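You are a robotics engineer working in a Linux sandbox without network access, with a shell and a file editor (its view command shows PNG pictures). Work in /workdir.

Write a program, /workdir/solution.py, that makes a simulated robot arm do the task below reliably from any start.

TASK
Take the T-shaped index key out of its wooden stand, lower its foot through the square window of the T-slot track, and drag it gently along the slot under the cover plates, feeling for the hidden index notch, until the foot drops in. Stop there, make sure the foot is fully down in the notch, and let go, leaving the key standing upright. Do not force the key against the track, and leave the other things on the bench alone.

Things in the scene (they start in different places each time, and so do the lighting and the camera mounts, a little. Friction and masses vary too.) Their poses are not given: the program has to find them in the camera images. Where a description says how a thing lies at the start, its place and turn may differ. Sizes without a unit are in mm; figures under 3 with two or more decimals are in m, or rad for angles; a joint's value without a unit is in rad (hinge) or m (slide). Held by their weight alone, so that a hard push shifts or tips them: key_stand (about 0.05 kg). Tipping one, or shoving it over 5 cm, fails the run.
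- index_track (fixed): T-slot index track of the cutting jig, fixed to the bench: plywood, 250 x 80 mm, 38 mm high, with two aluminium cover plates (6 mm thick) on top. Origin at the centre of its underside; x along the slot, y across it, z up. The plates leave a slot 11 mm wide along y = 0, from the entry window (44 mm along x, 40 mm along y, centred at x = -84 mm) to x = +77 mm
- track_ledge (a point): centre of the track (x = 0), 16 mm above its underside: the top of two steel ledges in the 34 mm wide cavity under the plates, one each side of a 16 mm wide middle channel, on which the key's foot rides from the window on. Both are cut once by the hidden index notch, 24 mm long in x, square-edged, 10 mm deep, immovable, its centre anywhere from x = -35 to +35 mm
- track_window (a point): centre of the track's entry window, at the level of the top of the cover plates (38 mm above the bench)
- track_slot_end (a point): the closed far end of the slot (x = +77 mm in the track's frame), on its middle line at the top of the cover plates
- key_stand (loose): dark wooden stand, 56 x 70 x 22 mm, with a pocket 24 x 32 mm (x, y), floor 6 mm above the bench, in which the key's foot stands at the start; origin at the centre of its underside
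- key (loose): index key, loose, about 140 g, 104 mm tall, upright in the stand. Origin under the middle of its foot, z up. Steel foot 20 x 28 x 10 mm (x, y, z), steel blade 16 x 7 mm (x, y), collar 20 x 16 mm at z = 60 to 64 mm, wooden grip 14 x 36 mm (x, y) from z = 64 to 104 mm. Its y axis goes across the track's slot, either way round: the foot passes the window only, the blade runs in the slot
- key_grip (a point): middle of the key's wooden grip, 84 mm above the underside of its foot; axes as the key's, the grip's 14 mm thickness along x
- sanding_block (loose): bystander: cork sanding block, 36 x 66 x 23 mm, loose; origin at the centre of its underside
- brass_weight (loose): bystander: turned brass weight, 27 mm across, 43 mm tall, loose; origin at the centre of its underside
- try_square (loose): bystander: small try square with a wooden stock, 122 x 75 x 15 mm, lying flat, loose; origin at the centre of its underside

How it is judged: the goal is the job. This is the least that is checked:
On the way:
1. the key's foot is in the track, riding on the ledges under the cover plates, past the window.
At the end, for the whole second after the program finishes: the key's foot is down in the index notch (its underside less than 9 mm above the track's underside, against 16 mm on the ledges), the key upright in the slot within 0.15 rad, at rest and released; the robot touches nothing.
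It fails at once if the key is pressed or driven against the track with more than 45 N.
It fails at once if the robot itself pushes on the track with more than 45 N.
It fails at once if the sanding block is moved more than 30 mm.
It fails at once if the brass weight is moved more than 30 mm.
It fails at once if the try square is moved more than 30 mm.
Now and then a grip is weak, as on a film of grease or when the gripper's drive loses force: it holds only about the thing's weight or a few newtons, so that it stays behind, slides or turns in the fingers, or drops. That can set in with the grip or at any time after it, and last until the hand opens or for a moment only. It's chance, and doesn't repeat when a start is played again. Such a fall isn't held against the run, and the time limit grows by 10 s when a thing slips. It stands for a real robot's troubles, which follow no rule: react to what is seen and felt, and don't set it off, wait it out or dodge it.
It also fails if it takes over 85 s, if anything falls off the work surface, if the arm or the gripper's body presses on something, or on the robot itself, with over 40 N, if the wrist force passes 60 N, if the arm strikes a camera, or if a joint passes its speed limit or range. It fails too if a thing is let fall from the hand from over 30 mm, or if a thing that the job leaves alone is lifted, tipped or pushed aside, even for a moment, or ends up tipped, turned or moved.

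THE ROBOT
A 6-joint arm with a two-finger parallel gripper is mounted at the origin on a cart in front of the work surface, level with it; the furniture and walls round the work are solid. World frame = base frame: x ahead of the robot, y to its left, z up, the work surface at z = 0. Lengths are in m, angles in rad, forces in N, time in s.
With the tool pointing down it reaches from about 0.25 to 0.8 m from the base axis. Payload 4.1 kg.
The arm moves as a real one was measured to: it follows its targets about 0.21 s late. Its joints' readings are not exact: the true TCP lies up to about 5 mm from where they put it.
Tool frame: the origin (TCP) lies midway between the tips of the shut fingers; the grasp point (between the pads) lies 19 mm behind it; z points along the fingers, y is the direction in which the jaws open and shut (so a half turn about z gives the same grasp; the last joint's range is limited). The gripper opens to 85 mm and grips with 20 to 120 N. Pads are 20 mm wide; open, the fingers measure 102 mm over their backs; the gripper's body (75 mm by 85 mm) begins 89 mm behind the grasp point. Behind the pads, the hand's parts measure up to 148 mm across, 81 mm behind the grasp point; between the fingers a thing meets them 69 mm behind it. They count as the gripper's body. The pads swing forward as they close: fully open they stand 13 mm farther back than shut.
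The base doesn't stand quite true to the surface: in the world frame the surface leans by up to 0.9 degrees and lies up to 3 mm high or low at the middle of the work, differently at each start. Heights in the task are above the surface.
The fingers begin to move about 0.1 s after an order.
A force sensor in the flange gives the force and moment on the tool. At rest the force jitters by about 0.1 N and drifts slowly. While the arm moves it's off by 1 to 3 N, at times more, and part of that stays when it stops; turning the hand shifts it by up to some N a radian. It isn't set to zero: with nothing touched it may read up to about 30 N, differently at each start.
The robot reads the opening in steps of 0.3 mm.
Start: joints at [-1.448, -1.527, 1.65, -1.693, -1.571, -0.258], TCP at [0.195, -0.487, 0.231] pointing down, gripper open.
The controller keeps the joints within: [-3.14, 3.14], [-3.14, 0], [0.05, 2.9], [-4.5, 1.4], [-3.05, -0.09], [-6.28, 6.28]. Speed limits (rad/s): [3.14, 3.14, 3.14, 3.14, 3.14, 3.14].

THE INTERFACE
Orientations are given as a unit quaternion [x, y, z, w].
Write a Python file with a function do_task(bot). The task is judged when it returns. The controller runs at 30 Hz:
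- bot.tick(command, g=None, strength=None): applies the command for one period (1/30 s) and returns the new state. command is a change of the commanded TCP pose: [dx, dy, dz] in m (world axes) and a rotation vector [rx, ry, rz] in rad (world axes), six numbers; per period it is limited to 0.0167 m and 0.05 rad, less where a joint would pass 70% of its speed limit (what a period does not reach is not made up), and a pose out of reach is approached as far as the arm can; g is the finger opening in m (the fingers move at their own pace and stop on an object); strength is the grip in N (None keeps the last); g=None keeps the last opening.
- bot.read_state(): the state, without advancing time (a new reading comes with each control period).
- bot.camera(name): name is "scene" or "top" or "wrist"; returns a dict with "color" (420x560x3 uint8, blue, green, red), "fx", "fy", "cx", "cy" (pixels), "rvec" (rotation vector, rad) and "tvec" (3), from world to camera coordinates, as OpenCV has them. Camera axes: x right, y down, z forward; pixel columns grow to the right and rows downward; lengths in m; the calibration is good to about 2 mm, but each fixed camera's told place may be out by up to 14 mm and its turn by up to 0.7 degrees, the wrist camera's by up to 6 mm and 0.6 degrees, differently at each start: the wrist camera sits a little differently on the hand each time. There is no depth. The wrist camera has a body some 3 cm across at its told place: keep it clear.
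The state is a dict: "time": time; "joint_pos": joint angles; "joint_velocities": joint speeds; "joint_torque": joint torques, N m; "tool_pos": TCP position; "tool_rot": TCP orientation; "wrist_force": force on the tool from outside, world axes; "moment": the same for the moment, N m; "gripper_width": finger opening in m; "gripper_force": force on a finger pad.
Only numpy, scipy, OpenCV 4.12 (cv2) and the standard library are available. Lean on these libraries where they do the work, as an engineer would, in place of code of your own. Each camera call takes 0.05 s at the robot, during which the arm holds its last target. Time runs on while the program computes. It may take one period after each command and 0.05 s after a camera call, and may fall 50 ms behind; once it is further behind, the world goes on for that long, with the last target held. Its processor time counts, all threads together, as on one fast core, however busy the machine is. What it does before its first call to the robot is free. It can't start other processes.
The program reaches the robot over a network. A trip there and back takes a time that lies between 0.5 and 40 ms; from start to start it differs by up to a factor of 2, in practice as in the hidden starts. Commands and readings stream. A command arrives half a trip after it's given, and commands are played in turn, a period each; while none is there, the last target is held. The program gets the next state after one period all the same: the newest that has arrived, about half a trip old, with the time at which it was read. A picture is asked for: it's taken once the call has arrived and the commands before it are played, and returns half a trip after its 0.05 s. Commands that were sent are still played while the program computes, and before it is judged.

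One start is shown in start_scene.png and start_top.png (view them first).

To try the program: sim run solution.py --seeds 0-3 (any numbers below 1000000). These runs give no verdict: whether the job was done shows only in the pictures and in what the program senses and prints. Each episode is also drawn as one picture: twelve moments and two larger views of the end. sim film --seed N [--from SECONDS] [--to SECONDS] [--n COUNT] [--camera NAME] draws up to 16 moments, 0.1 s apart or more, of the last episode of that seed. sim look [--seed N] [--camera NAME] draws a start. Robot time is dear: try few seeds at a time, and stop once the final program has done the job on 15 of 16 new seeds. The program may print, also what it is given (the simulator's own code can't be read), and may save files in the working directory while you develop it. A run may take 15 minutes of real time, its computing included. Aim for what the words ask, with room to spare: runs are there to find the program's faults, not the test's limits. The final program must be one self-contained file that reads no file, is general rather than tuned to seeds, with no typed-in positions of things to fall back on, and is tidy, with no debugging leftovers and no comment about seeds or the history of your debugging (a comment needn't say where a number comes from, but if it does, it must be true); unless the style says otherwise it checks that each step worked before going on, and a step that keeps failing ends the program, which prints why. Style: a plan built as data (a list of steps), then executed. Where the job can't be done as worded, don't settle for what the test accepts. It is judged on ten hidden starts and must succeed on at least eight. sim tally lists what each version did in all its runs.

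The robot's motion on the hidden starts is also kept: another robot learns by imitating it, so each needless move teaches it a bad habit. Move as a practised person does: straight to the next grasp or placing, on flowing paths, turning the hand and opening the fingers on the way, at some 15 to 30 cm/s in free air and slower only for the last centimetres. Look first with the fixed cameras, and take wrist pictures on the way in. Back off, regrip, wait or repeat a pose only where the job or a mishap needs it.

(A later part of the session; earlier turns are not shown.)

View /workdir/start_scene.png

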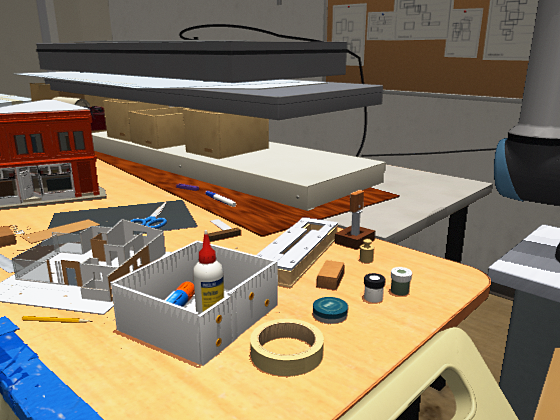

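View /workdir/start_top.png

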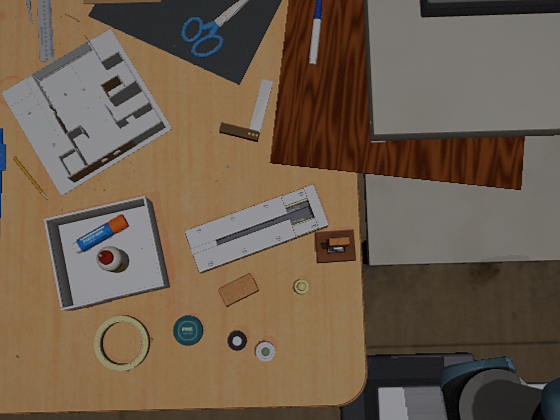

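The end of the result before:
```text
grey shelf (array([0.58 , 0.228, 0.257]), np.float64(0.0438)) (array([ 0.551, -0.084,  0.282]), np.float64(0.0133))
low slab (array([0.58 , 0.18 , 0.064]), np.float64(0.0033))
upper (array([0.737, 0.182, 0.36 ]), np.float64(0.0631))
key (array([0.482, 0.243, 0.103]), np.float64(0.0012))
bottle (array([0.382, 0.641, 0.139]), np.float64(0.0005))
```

```bash
cd /workdir; mkdir -p looks; for s in $(seq 0 39); do f=$(sim look --seed $s --camera top | awk '{print $2}'); cp $f looks/t$s.png; done; python3 -c "
import cv2,numpy as np
im=[cv2.imread(f'looks/t{i}.png')[120:320,130:410] for i in range(40)]
cv2.imwrite('m.png',np.vstack([np.hstack(im[i:i+7]) for i in range(0,35,7)]))"
```

View /workdir/m.png

```text
refused: no start without overlap in 40 draws; the last: dark_board (dark_board_c0) and try_square (try_square_c1) overlap by 1.8 mm
cp: missing destination file operand after 'looks/t10.png'
Try 'cp --help' for more information.
[ WARN:0@0.098] global loadsave.cpp:275 findDecoder imread_('looks/t10.png'): can't open/read file: check file path/integrity
Traceback (most recent call last):
  File "<string>", line 3, in <module>
    im=[cv2.imread(f'looks/t{i}.png')[120:320,130:410] for i in range(40)]
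        ~~~~~~~~~~~~~~~~~~~~~~~~~~~~~^^^^^^^^^^^^^^^^^
TypeError: 'NoneType' object is not subscriptable
```

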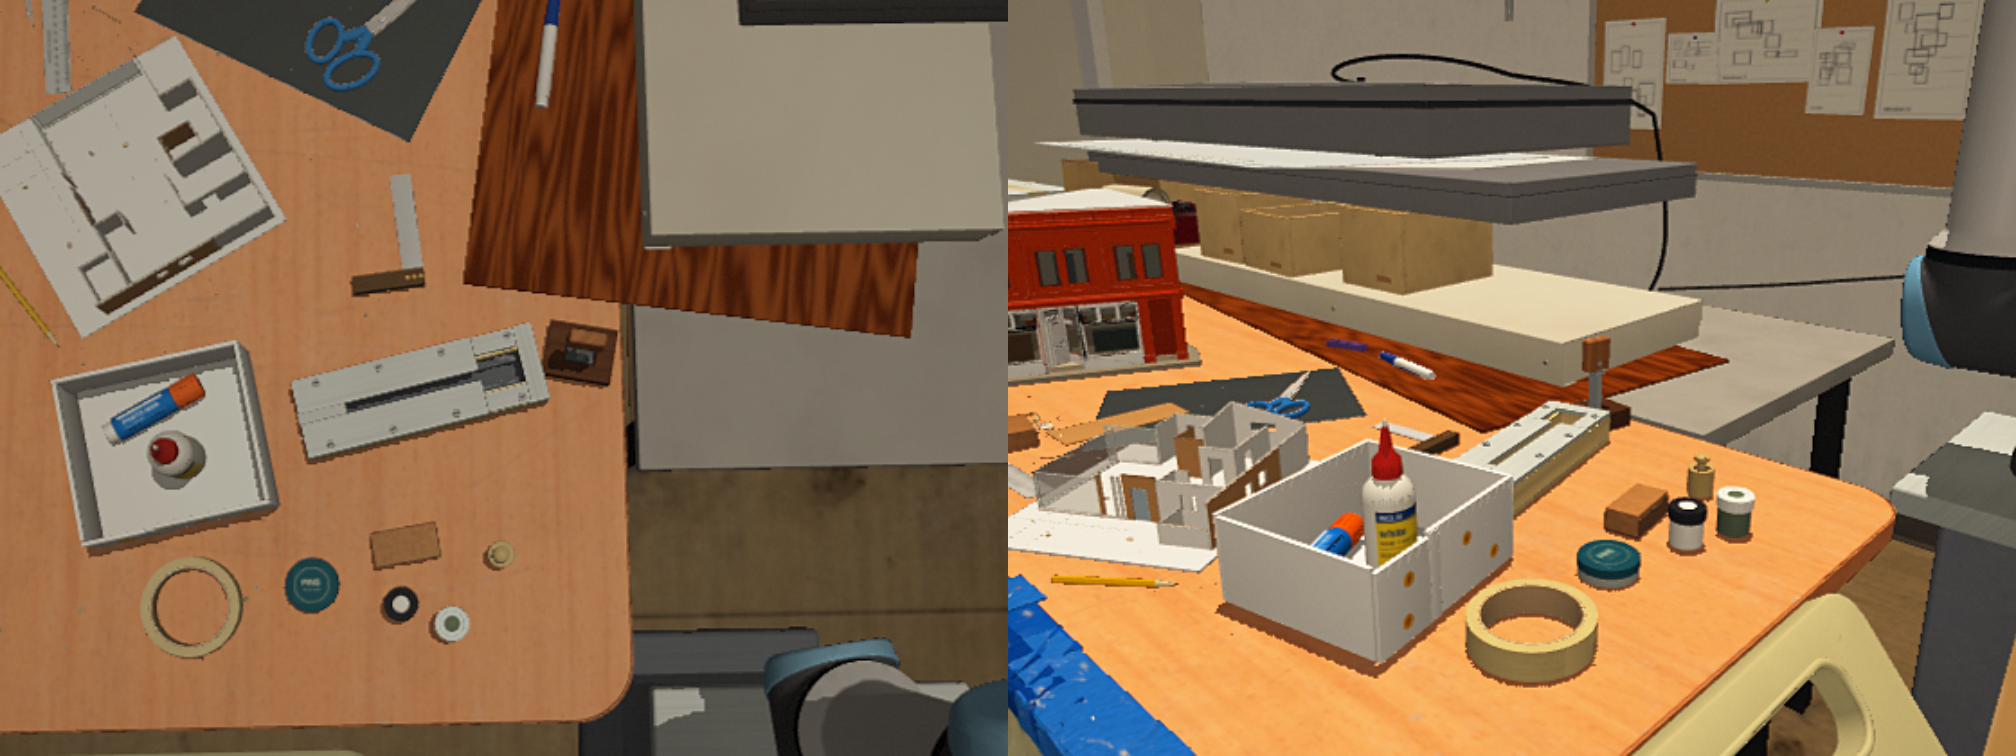

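```bash
cd /workdir; python3 -c "
import cv2,numpy as np
im=[cv2.imread(f'looks/t{i}.png')[120:320,130:410] for i in range(40) if i!=10]
cv2.imwrite('m.png',np.vstack([np.hstack(im[i:i+7]) for i in range(0,35,7)]))"
```

View /workdir/m.png

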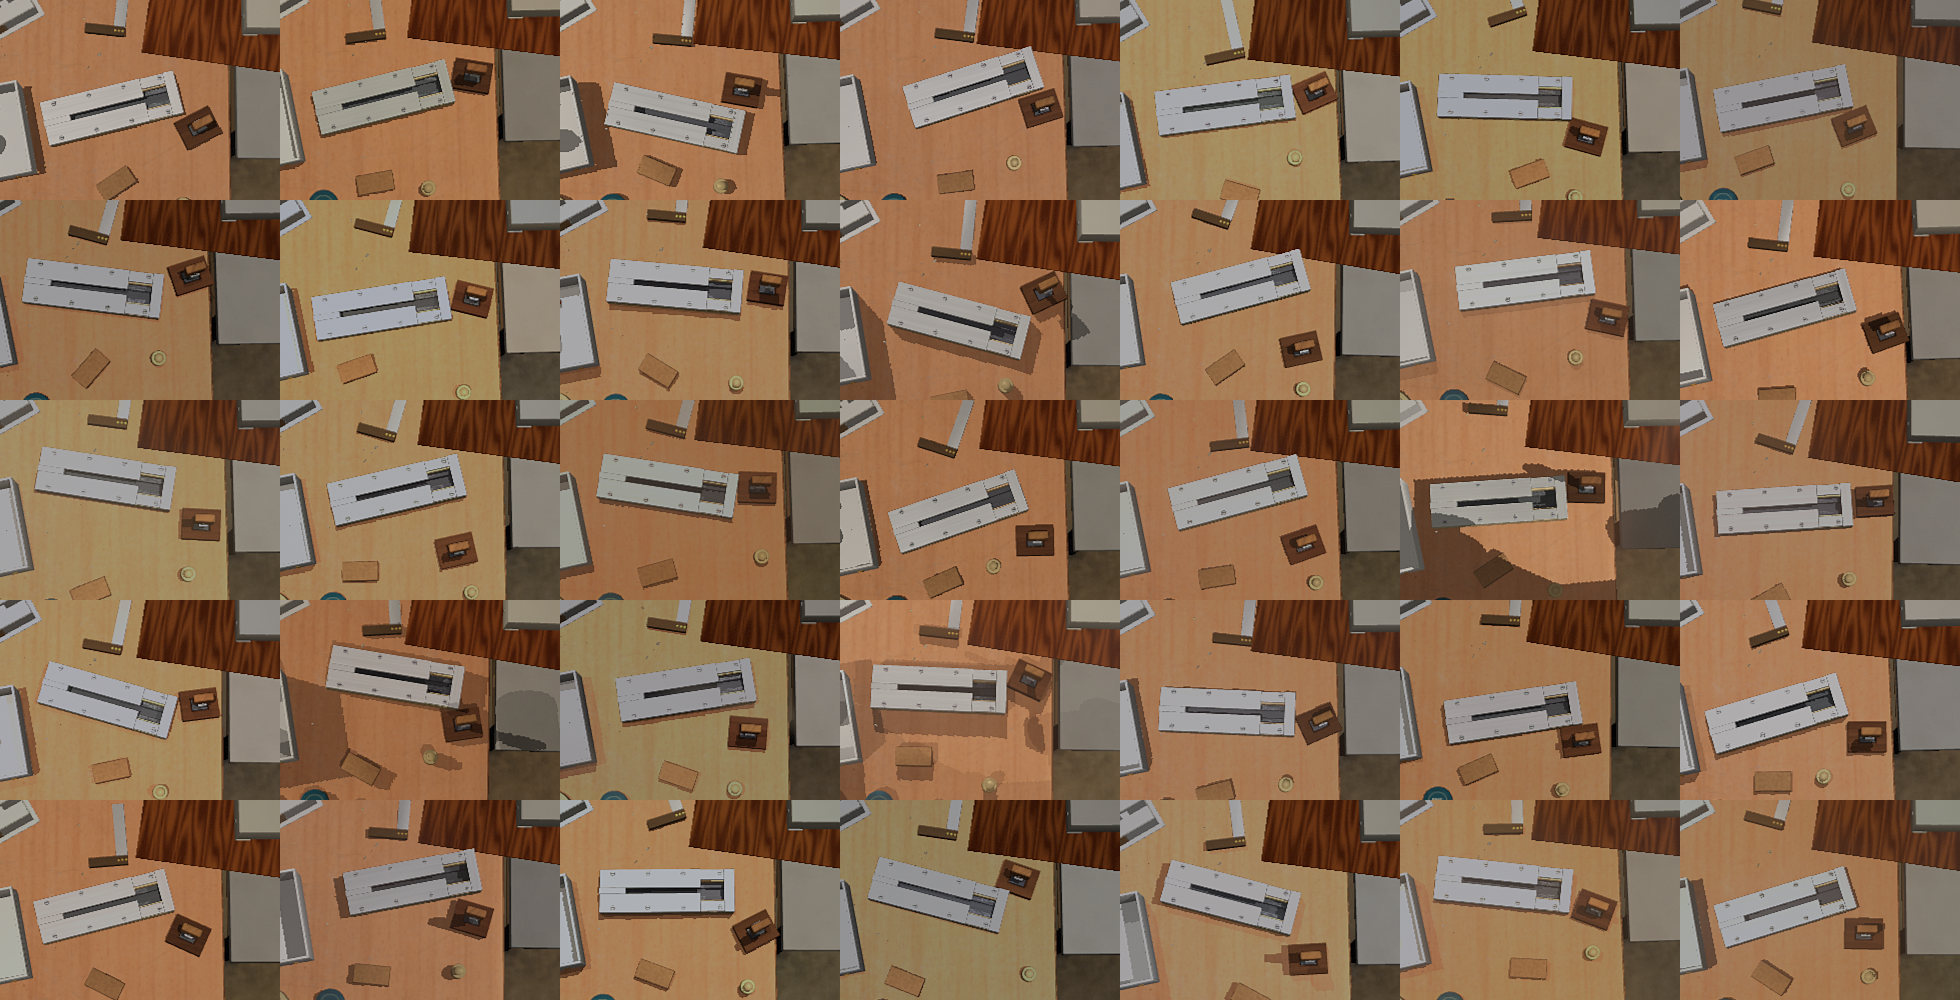

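```bash
cd /workdir; cat > coarse.py <<'E'
import cv2, numpy as np
from scipy.spatial.transform import Rotation
def pose(p=(0,0,0),rv=(0,0,0)):
    T=np.eye(4);T[:3,:3]=Rotation.from_rotvec(rv).as_matrix();T[:3,3]=p;return T
class Picture:
    def __init__(s,c):
        s.color=c['color'];s.K=np.array([[c['fx'],0,c['cx']],[0,c['fy'],c['cy']],[0,0,1.]])
        s.T=np.linalg.inv(pose(np.ravel(c['tvec']),np.ravel(c['rvec'])))
def plan_view(pic,image,z,centre,half,cell):
    n=int(2*half/cell)+1
    grid=np.array([[cell,0,centre[0]-half],[0,cell,centre[1]-half],[0,0,z],[0,0,1]])
    H=pic.K@np.linalg.inv(pic.T)[:3]@grid
    return cv2.warpPerspective(image,H,(n,n),flags=cv2.INTER_LINEAR|cv2.WARP_INVERSE_MAP,borderMode=cv2.BORDER_REPLICATE)
def stencil(rects,yaw,cell):
    r=int(np.hypot(*rects[0][1:3])/2/cell)+1
    y,x=np.mgrid[-r:r+1,-r:r+1]*cell
    u,v=x*np.cos(yaw)+y*np.sin(yaw),-x*np.sin(yaw)+y*np.cos(yaw)
    shade=np.zeros(x.shape);mask=None
    for cx,lx,ly,val in rects:
        cover=np.clip((lx/2-abs(u-cx))/cell+.5,0,1)*np.clip((ly/2-abs(v))/cell+.5,0,1)
        shade+=cover*(val-shade)
        mask=cover if mask is None else mask
    return ((shade-np.average(shade,weights=mask))*mask).astype('f4'),mask.astype('f4')
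def search(pic,channel,layers,centre,half,cell,yaws):
    image=np.log(pic.color[...,channel].astype('f4')+10)
    views=[plan_view(pic,image,z,centre,half,cell) for z,_ in layers]
    best=(-1,)
    for yaw in yaws:
        score=0
        for view,(_,rects) in zip(views,layers):
            t,m=stencil(rects,yaw,cell);n=m.sum()
            var=cv2.filter2D(view*view,-1,m)-cv2.filter2D(view,-1,m)**2/n
            score=score+cv2.filter2D(view,-1,t)/np.sqrt((np.maximum(var,0)+n*.01)*(t*t).sum())/len(layers)
        _,top,_,at=cv2.minMaxLoc(score)
        if top>best[0]: best=(top,np.array(at)*cell-half+centre,yaw)
    return best
TRACK=[(.038,[(0,.266,.096,0),(0,.25,.08,1),(-.084,.044,.04,0),(.0075,.139,.011,0)])]
KEY=[(.022,[(0,.068,.082,1),(0,.056,.07,0),(0,.024,.036,.3)]),(.104,[(0,.022,.044,0),(0,.014,.036,1)])]
def find(pic):
    s,c,a=search(pic,0,TRACK,np.array([.45,.3]),.4,.006,np.radians(np.arange(0,360,6)))
    s,c,a=search(pic,0,TRACK,c,.15,.002,a+np.radians(np.arange(-4,4.1,1)))
    s2,k,b=search(pic,2,KEY,c,.3,.003,np.radians(np.arange(0,180,12)))
    s2,k,b=search(pic,2,KEY,k,.06,.0015,b+np.radians(np.arange(-10,11,2)))
    return s,c,a,s2,k,b
def proj(pic,P):
    q=(pic.K@(np.linalg.inv(pic.T)[:3]@np.c_[P,np.ones(len(P))].T)).T;return q[:,:2]/q[:,2:]
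if __name__=='__main__':
    import pickle,glob,time
    cv2.setNumThreads(1)
    d=pickle.load(open(sorted(glob.glob('data/p0*'))[0],'rb'));o=[]
    for i in range(40):
        if i==10:continue
        c=dict(d['top']);c['color']=cv2.imread(f'looks/t{i}.png');pic=Picture(c);t=time.time()
        s,c,a,s2,k,b=find(pic);print(i,round(s,2),c.round(3),round(np.degrees(a)),round(s2,2),k.round(3),round(np.degrees(b)),round(time.time()-t,2))
        im=pic.color.copy()
        for L,cc,aa in((TRACK,c,a),(KEY,k,b)):
            for z,rs in L:
                for cx,lx,ly,_ in rs[1:3 if L is TRACK else 2]:
                    P=np.array([[cx+sx*lx/2,sy*ly/2,z] for sx,sy in((1,1),(1,-1),(-1,-1),(-1,1))])@pose(rv=(0,0,aa))[:3,:3].T+[*cc,0]
                    cv2.polylines(im,[proj(pic,P).round().astype(int)],True,(0,255,0))
        o.append(im[120:320,130:410])
    o+= [o[0]*0]*3
    cv2.imwrite('m.png',np.vstack([np.hstack(o[i:i+7]) for i in range(0,42,7)]))
E
python3 coarse.py
```

View /workdir/m.png

```text
0 0.88 [0.422 0.392] 103 0.64 [0.388 0.236] 28 0.62
1 0.85 [0.442 0.406] 103 0.6 [0.483 0.242] 170 0.63
2 0.8 [0.404 0.388] 76 0.56 [0.456 0.262] 168 0.67
3 0.81 [0.46  0.352] 106 0.32 [0.124 0.037] 74 0.61
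4 0.85 [0.428 0.404] 96 0.46 [0.665 0.634] 36 0.49
5 0.8 [0.444 0.406] 88 0.54 [0.374 0.256] 160 0.5
6 0.85 [0.44  0.408] 100 0.54 [0.392 0.279] 22 0.52
7 0.86 [0.458 0.424] 82 0.47 [0.248 0.52 ] 4 0.51
8 0.83 [0.422 0.412] 98 0.48 [0.677 0.628] 34 0.49
9 0.83 [0.462 0.386] 84 0.49 [0.693 0.593] 32 0.49
11 0.91 [0.4   0.378] 74 0.5 [0.454 0.226] 24 0.48
12 0.73 [0.46  0.378] 104 0.55 [0.351 0.266] 4 0.47
13 0.92 [0.472 0.366] 96 0.58 [0.404 0.218] 168 0.5
14 0.83 [0.422 0.404] 104 0.55 [0.38  0.224] 18 0.49
15 0.86 [0.476 0.4  ] 80 0.57 [0.396 0.229] 176 0.51
16 0.81 [0.456 0.382] 102 0.55 [0.348 0.275] 8 0.53
17 0.91 [0.462 0.398] 80 0.53 [0.462 0.233] -2 0.54
18 0.85 [0.416 0.382] 108 0.62 [0.365 0.241] -2 0.48
19 0.81 [0.45  0.382] 104 0.61 [0.357 0.263] 20 0.59
20 0.81 [0.434 0.416] 93 0.6 [0.461 0.252] 176 0.49
21 0.79 [0.422 0.406] 92 0.47 [0.679 0.62 ] 32 0.49
22 0.81 [0.438 0.4  ] 73 0.55 [0.43  0.232] 4 0.48
23 0.87 [0.478 0.386] 79 0.64 [0.394 0.263] 8 0.48
24 0.81 [0.454 0.366] 98 0.57 [0.379 0.254] -4 0.5
25 0.87 [0.458 0.416] 86 0.48 [0.704 0.622] 32 0.53
26 0.82 [0.416 0.402] 87 0.59 [0.395 0.236] 22 0.5
27 0.78 [0.414 0.39 ] 98 0.54 [0.364 0.266] 4 0.52
28 0.88 [0.414 0.418] 106 0.58 [0.374 0.254] -2 0.52
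29 0.87 [0.426 0.406] 103 0.68 [0.375 0.252] 154 0.52
30 0.78 [0.47  0.352] 99 0.56 [0.407 0.244] 162 0.47
31 0.82 [0.454 0.4  ] 89 0.49 [0.696 0.62 ] 32 0.47
32 0.78 [0.448 0.416] 74 0.48 [0.687 0.626] 34 0.45
33 0.82 [0.442 0.392] 74 0.61 [0.332 0.256] -2 0.46
34 0.9 [0.466 0.406] 83 0.66 [0.42 0.24] 158 0.45
35 0.88 [0.424 0.404] 106 0.64 [0.378 0.262] -2 0.45
36 0.86 [0.468 0.392] 77 0.48 [0.675 0.599] 32 0.47
37 0.82 [0.422 0.396] 85 0.46 [0.402 0.222] 162 0.51
38 0.87 [0.41  0.364] 102 0.57 [0.359 0.244] 172 0.51
39 0.82 [0.472 0.396] 85 0.68 [0.409 0.237] 156 0.5
```

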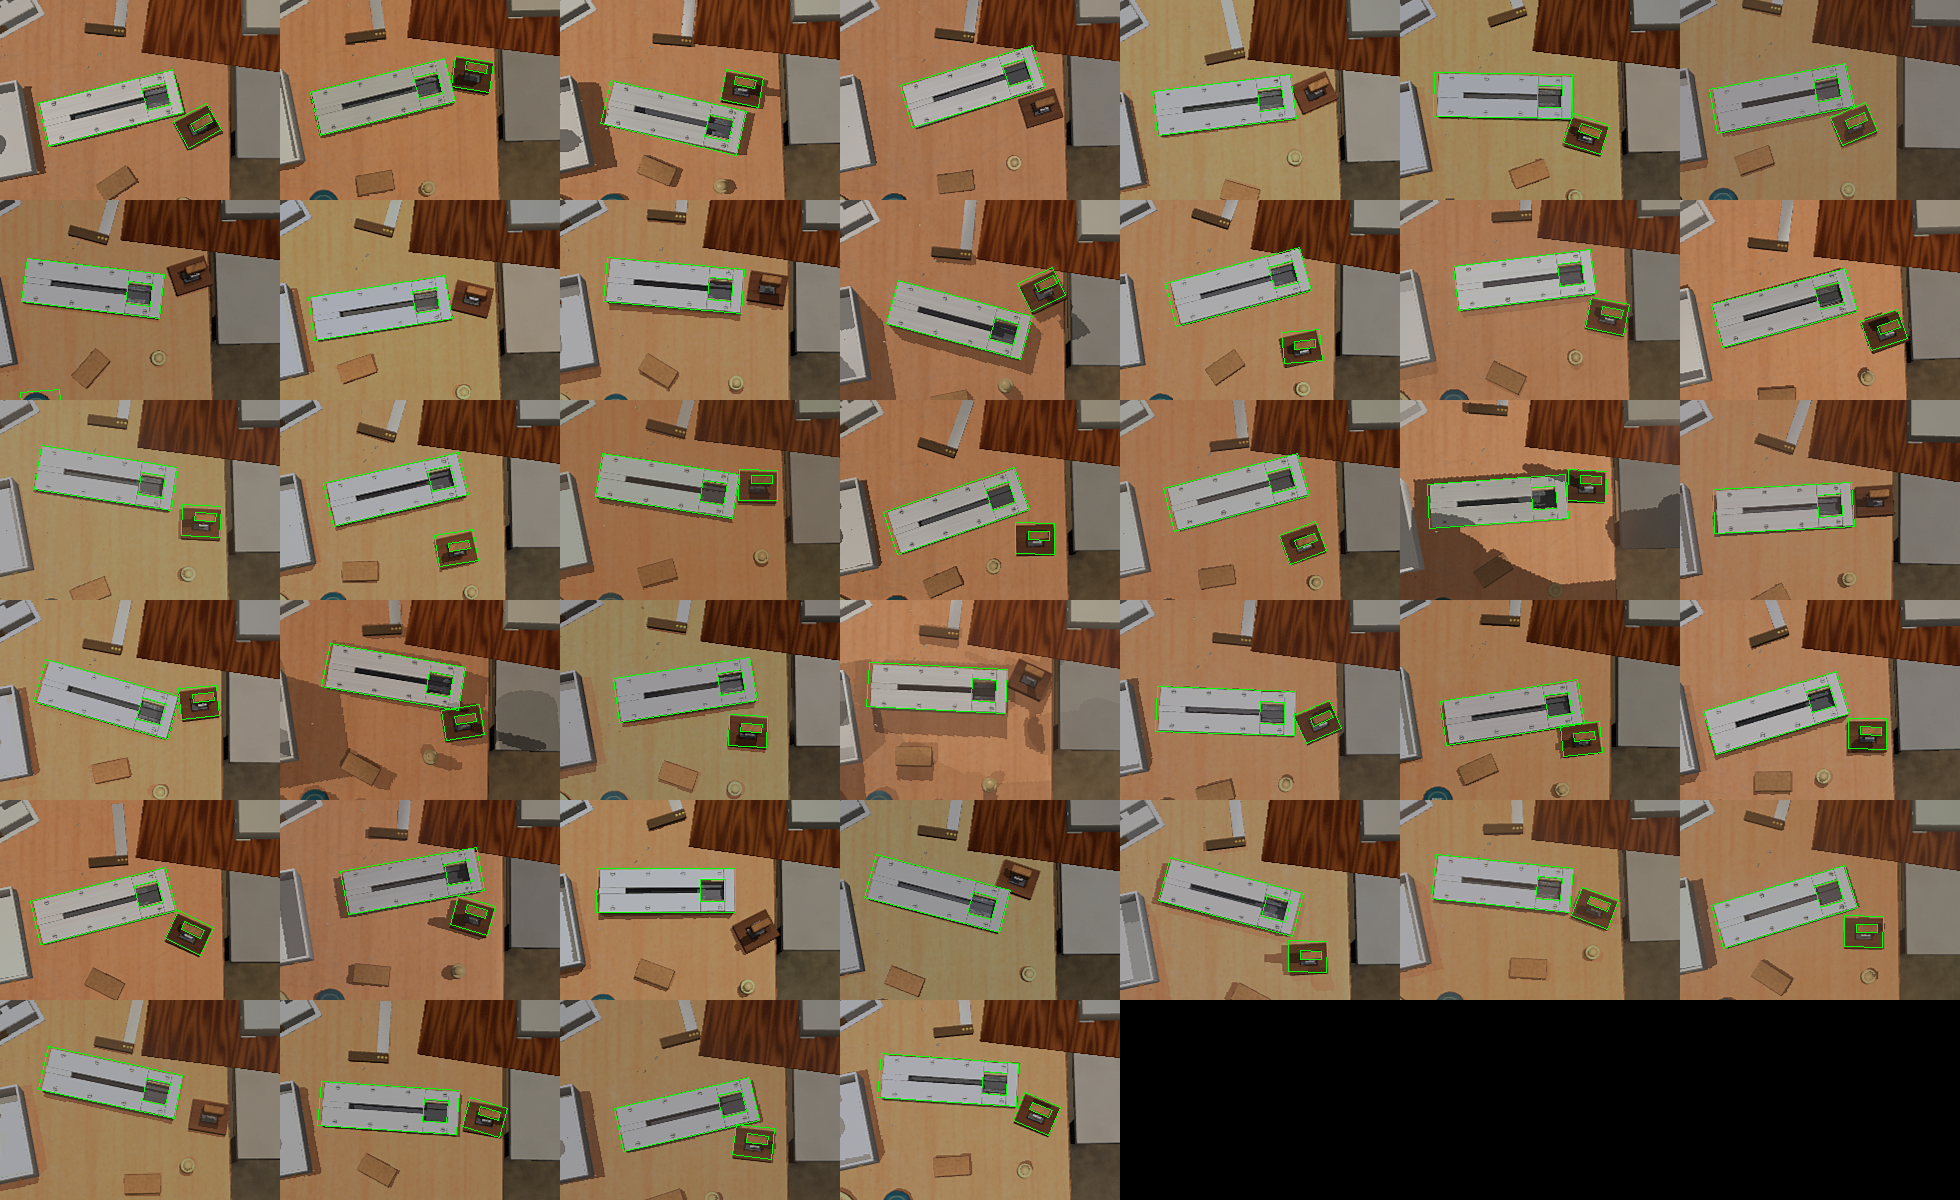

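```bash
cd /workdir; (sed '/^if __name__/,$d' coarse.py; cat <<'E'
import pickle
def do_task(bot):
    np.set_printoptions(precision=4,suppress=True)
    s=bot.read_state();P=np.array(s['tool_pos']);Rm=Rotation.from_quat(s['tool_rot']).as_matrix();Y=np.arctan2(Rm[1,0],Rm[0,0])
    top=bot.camera('top');D={'top':top,'scene':bot.camera('scene'),'w':[],'log':[]}
    _,c,a,_,k,b=find(Picture(top));print(c,a,k,b)
    cur=[np.r_[P,Y]]
    def shot():
        D['w'].append((bot.camera('wrist'),bot.read_state()))
    def go(to,T,via=None,g=None,shots=()):
        a=cur[0].copy();via=(a+to)/2 if via is None else via;n=int(T*30)
        for i in range(1,n+1):
            u=i/n;u=u*u*(3-2*u);q=(1-u)**2*a+2*u*(1-u)*via+u*u*to;d=q-cur[0];cur[0]=q
            D['log'].append((q,bot.tick([*d[:3],0,0,d[3]],g)))
            if i in shots: shot()
    yk=(b%np.pi+np.pi/2)%np.pi
    ya=a-np.pi/2
    to=np.r_[k,.20,yk];via=np.r_[k*.6,.24,yk*.8]
    go(to,3.5,via,.05,shots=(70,80,90,100));go(to,.6);shot()
    go(np.r_[k,.15,yk],.6);go(cur[0],.6);shot()
    w=c-.084*np.array([np.cos(a),np.sin(a)])
    go(np.r_[w,.14,ya],1.6,shots=(24,));go(cur[0],.6);shot()
    go(cur[0],.8,g=.014);shot()
    go(np.r_[w,.085,ya],.8);go(cur[0],.6);shot()
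    D['est']=(c,a,k,b)
    pickle.dump(D,open('data/p1_%d.pkl'%(k[0]*1000),'wb'))
E
) > probe1.py; sim run probe1.py --seeds 0-1; ls data
```

```text
seed 0: ran (12.18 s, 0.38 s of it while the program computed)
  peaks (forces smoothed over 0.04 s; joint_speed as a share of its limit): {'wrist_N': 1.06, 'joint_speed': 0.5}
  printed:
    [0.466 0.398] 1.8151424220741028 [0.43  0.239] 0.4886921905584123
seed 1: ran (12.32 s, 0.35 s of it while the program computed)
  peaks (forces smoothed over 0.04 s; joint_speed as a share of its limit): {'wrist_N': 1.24, 'joint_speed': 0.4}
  printed:
    [0.442 0.406] 1.7976891295541595 [0.4825 0.2425] 2.9670597283903604
seed 0 drawn, picture: /workdir/pics/film_4_0.png
seed 1 drawn, picture: /workdir/pics/film_4_1.png
2 run
p0_1799217613717039587.pkl
p0_1799217613965432815.pkl
p1_430.pkl
p1_482.pkl
```

```bash
cd /workdir; python3 -c "
import cv2,numpy as np,pickle
o=[]
for f in ('430','482'):
    D=pickle.load(open(f'data/p1_{f}.pkl','rb'));im=[w[0]['color'] for w in D['w']]
    im=[im[i] for i in (1,2,3,4,5,6,8,9)]
    o+=[np.hstack(im[:4]),np.hstack(im[4:])]
cv2.imwrite('m.png',np.vstack(o))"
```

View /workdir/m.png

View /workdir/pics/film_4_1.png

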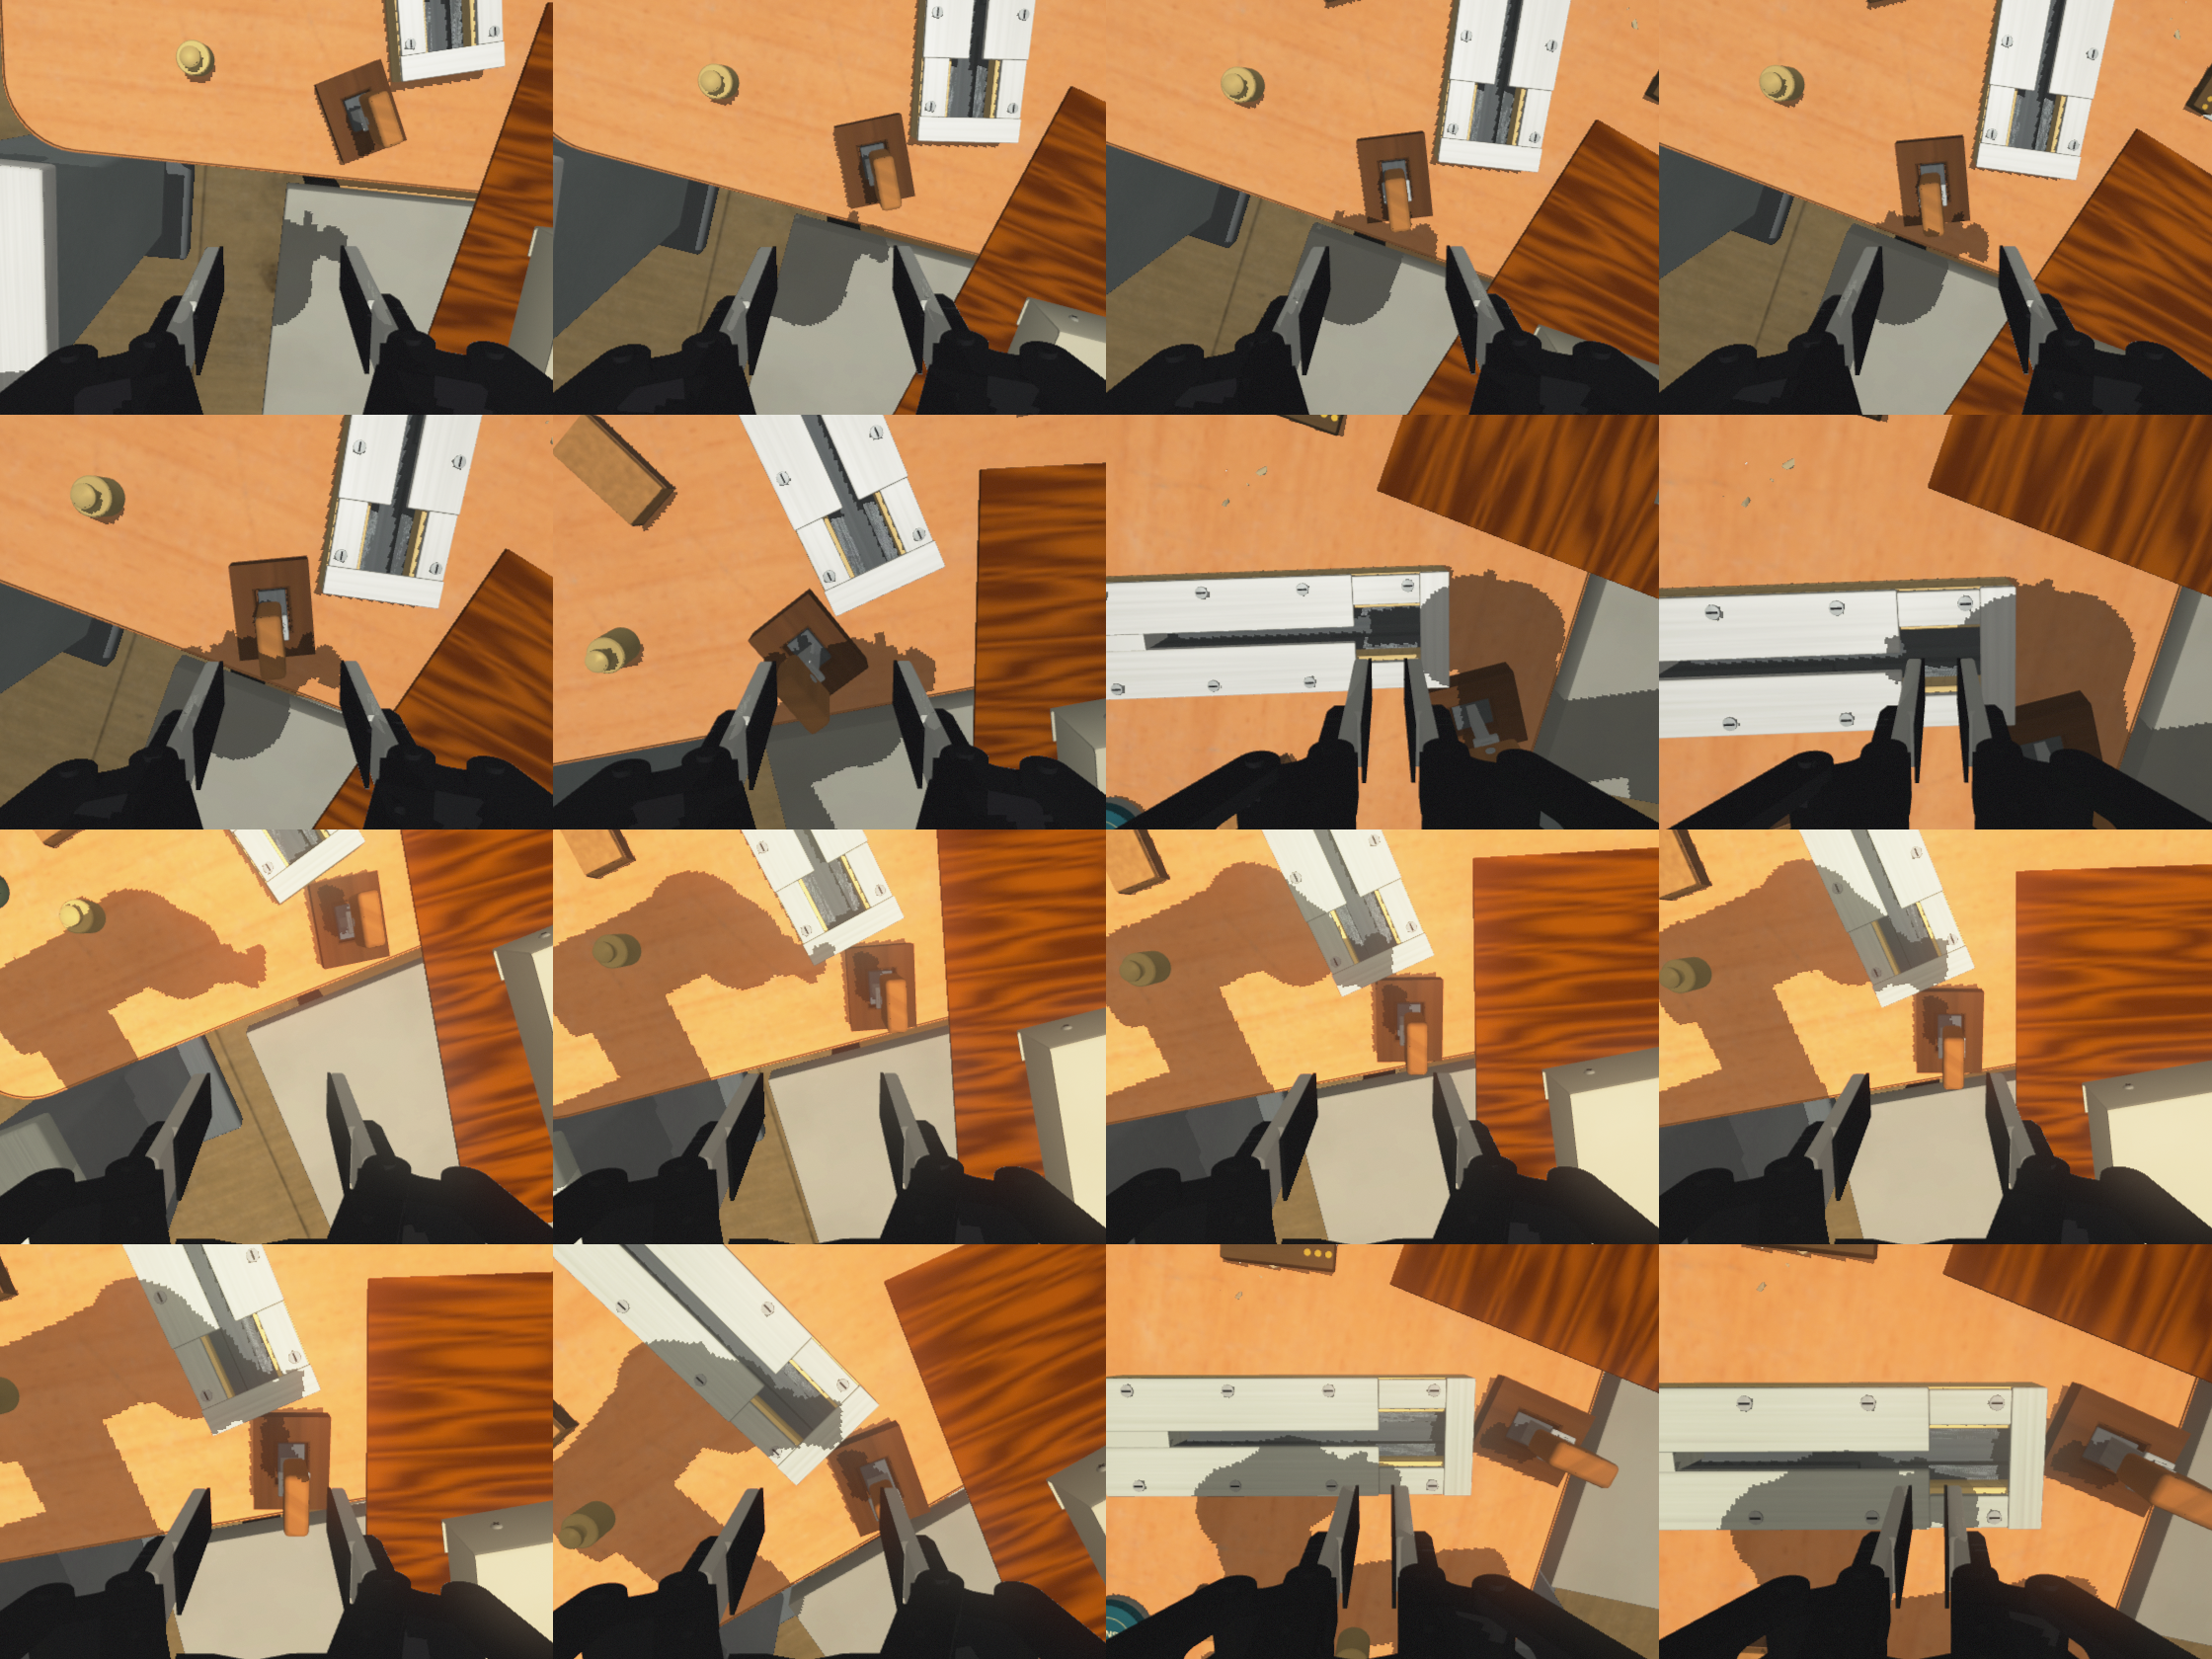

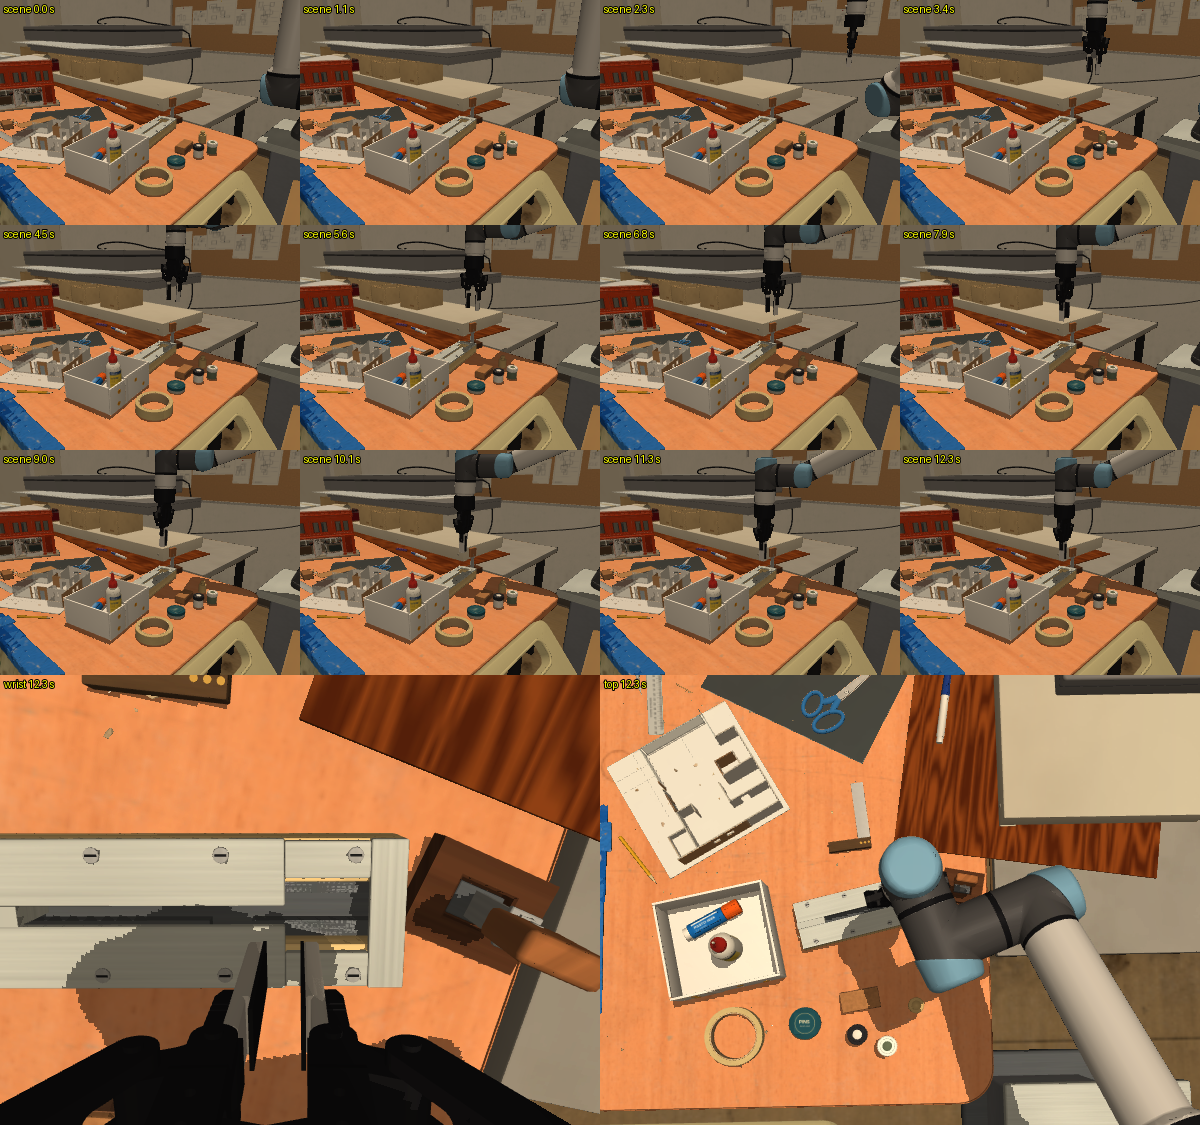

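```bash
cd /workdir; python3 -c "
import cv2,numpy as np,pickle
np.set_printoptions(precision=2,suppress=True,linewidth=150)
A=pickle.load(open('data/p1_430.pkl','rb'));B=pickle.load(open('data/p1_482.pkl','rb'))
z=lambda D,i,x,y:cv2.resize(D['w'][i][0]['color'][y:y+200,x:x+200],None,fx=3.5,fy=3.5,interpolation=cv2.INTER_CUBIC)
cv2.imwrite('m.png',np.vstack([np.hstack([z(A,5,190,120),z(A,5,290,20),z(A,9,180,140)]),np.hstack([z(B,5,190,130),z(B,9,200,120),z(B,9,360,120)])]))
for q,s in B['log'][::8]: print(round(s['time'],2),q[:3]*1e3,(s['tool_pos']-q[:3])*1e3,s['wrist_force']-B['log'][0][1]['wrist_force'],round(s['gripper_width']*1e3,1),round(s['gripper_force'],1))
for c,s in B['w']:
    from coarse import *
    T=np.linalg.inv(pose(s['tool_pos'],Rotation.from_quat(s['tool_rot']).as_rotvec()))@Picture(c).T
    print(s['time'],T[:3,3]*1e3,c.keys())
"
```

View /workdir/m.png

```text
0.53 [ 195.17 -487.04  231.16] [-0.05 -0.35  0.  ] [0. 0. 0.] 85.5 0.0
0.8 [ 199.08 -461.31  231.5 ] [ -3.32 -21.57  -0.38] [-0.15 -0.72 -0.21] 60.8 0.0
1.07 [ 208.84 -401.22  232.16] [ -7.9  -49.3   -0.35] [-0.02 -0.54 -0.14] 50.1 0.0
1.33 [ 224.14 -317.25  232.69] [-12.05 -69.56   0.32] [2.37 0.34 1.17] 50.1 0.0
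1.6 [ 244.74 -220.29  232.62] [-15.61 -80.74   1.17] [ 1.21  3.98 -1.19] 50.1 0.0
1.87 [ 270.27 -120.47  231.55] [-18.58 -83.6    1.75] [1.96 4.52 3.22] 50.1 0.0
2.13 [300.05 -26.25 229.22] [-21.54 -79.8    2.25] [-0.2   7.87 -0.46] 50.1 0.0
2.4 [332.99  56.13 225.59] [-24.83 -71.19   3.29] [1.24 6.49 1.32] 50.1 0.0
2.67 [367.53 122.95 220.83] [-27.19 -58.79   4.6 ] [-0.43  8.13  1.46] 50.1 0.0
3.02 [401.66 173.01 215.35] [-20.17 -31.     3.84] [-0.95  8.53  0.31] 50.1 0.0
3.36 [432.96 207.27 209.77] [-16.92 -19.08   3.58] [-2.75  9.37 -0.12] 50.1 0.0
3.62 [458.73 228.26 204.82] [-20.34 -16.97   4.23] [-2.07  8.04 -1.33] 50.1 0.0
3.98 [476.15 239.15 201.31] [-12.81  -8.09   2.68] [-3.79  8.58 -0.67] 50.1 0.0
4.33 [482.5 242.5 200. ] [-3.76 -2.04  0.81] [-3.43  8.76  0.02] 50.1 0.0
4.59 [482.5 242.5 200. ] [-0.43 -0.23  0.06] [-3.33  8.18 -0.53] 50.1 0.0
4.86 [482.5 242.5 200. ] [-0.03 -0.02  0.01] [-3.39  8.37 -0.06] 50.1 0.0
5.2 [482.5  242.5  187.04] [ 0.07  0.02 12.08] [-3.2   8.66  0.81] 50.1 0.0
5.47 [482.5  242.5  156.31] [ 0.21  0.05 24.12] [-3.08  8.38  0.59] 50.1 0.0
5.73 [482.5 242.5 150. ] [-0.01 -0.01  5.83] [-3.12  9.1   0.35] 50.1 0.0
6.0 [482.5 242.5 150. ] [-0.01 -0.01  0.5 ] [-4.06  8.27  0.52] 50.1 0.0
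6.35 [482.39 242.91 149.95] [ 0.11 -0.41  0.07] [-3.66  8.48  0.16] 50.1 0.0
6.62 [480.08 251.66 148.88] [ 1.91 -7.19  0.88] [-2.51  8.61 -0.  ] 50.1 0.0
6.88 [475.66 268.34 146.84] [  3.67 -13.69   1.69] [-1.48  8.36 -0.29] 50.1 0.0
7.23 [470.35 288.42 144.38] [  3.06 -11.36   1.4 ] [-0.5   7.85 -0.48] 50.1 0.0
7.5 [465.34 307.37 142.06] [  4.1  -15.21   1.88] [0.25 7.34 1.11] 50.1 0.0
7.77 [461.82 320.64 140.43] [  3.01 -11.19   1.38] [1.32 6.22 1.44] 50.1 0.0
8.03 [460.9  324.15 140.  ] [ 0.86 -3.22  0.39] [1.27 6.63 0.52] 50.1 0.0
8.3 [460.9  324.15 140.  ] [ 0.07 -0.29  0.04] [1.42 6.07 0.68] 50.1 0.0
8.57 [460.9  324.15 140.  ] [ 0.01 -0.02  0.01] [1.28 5.88 0.4 ] 50.1 0.0
8.91 [460.9  324.15 140.  ] [ 0.   -0.    0.01] [1.37 5.9  0.31] 30.3 0.0
9.18 [460.9  324.15 140.  ] [-0.    0.    0.01] [1.48 5.85 0.52] 13.9 0.0
9.44 [460.9  324.15 140.  ] [ 0. -0.  0.] [1.21 5.95 0.48] 13.9 0.0
9.79 [460.9  324.15 125.74] [ 0.09  0.04 12.23] [0.78 5.47 1.35] 13.9 0.0
10.06 [460.9  324.15  99.26] [ 0.15  0.06 21.33] [2.47 6.57 0.95] 13.9 0.0
10.32 [460.9  324.15  85.  ] [ 0.06  0.02 11.58] [1.98 5.45 0.88] 13.9 0.0
10.59 [460.9  324.15  85.  ] [-0.04 -0.02  1.21] [2.09 6.56 0.03] 13.9 0.0
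10.86 [460.9  324.15  85.  ] [-0.01 -0.    0.1 ] [2.38 6.38 0.36] 13.9 0.0
2.9167 [  56.17    7.24 -189.94] dict_keys(['color', 'fx', 'fy', 'cx', 'cy', 'rvec', 'tvec'])
3.325 [  62.89    2.15 -189.84] dict_keys(['color', 'fx', 'fy', 'cx', 'cy', 'rvec', 'tvec'])
3.7417 [  65.76    0.4  -189.87] dict_keys(['color', 'fx', 'fy', 'cx', 'cy', 'rvec', 'tvec'])
4.1583 [  68.93    1.3  -189.47] dict_keys(['color', 'fx', 'fy', 'cx', 'cy', 'rvec', 'tvec'])
5.0 [  71.26    3.5  -188.84] dict_keys(['color', 'fx', 'fy', 'cx', 'cy', 'rvec', 'tvec'])
6.2833 [  71.26    3.5  -188.86] dict_keys(['color', 'fx', 'fy', 'cx', 'cy', 'rvec', 'tvec'])
7.1667 [  68.57    2.55 -189.34] dict_keys(['color', 'fx', 'fy', 'cx', 'cy', 'rvec', 'tvec'])
8.6417 [  71.26    3.5  -188.83] dict_keys(['color', 'fx', 'fy', 'cx', 'cy', 'rvec', 'tvec'])
9.525 [  71.26    3.51 -188.83] dict_keys(['color', 'fx', 'fy', 'cx', 'cy', 'rvec', 'tvec'])
11.0083 [  71.26    3.5  -188.86] dict_keys(['color', 'fx', 'fy', 'cx', 'cy', 'rvec', 'tvec'])
```

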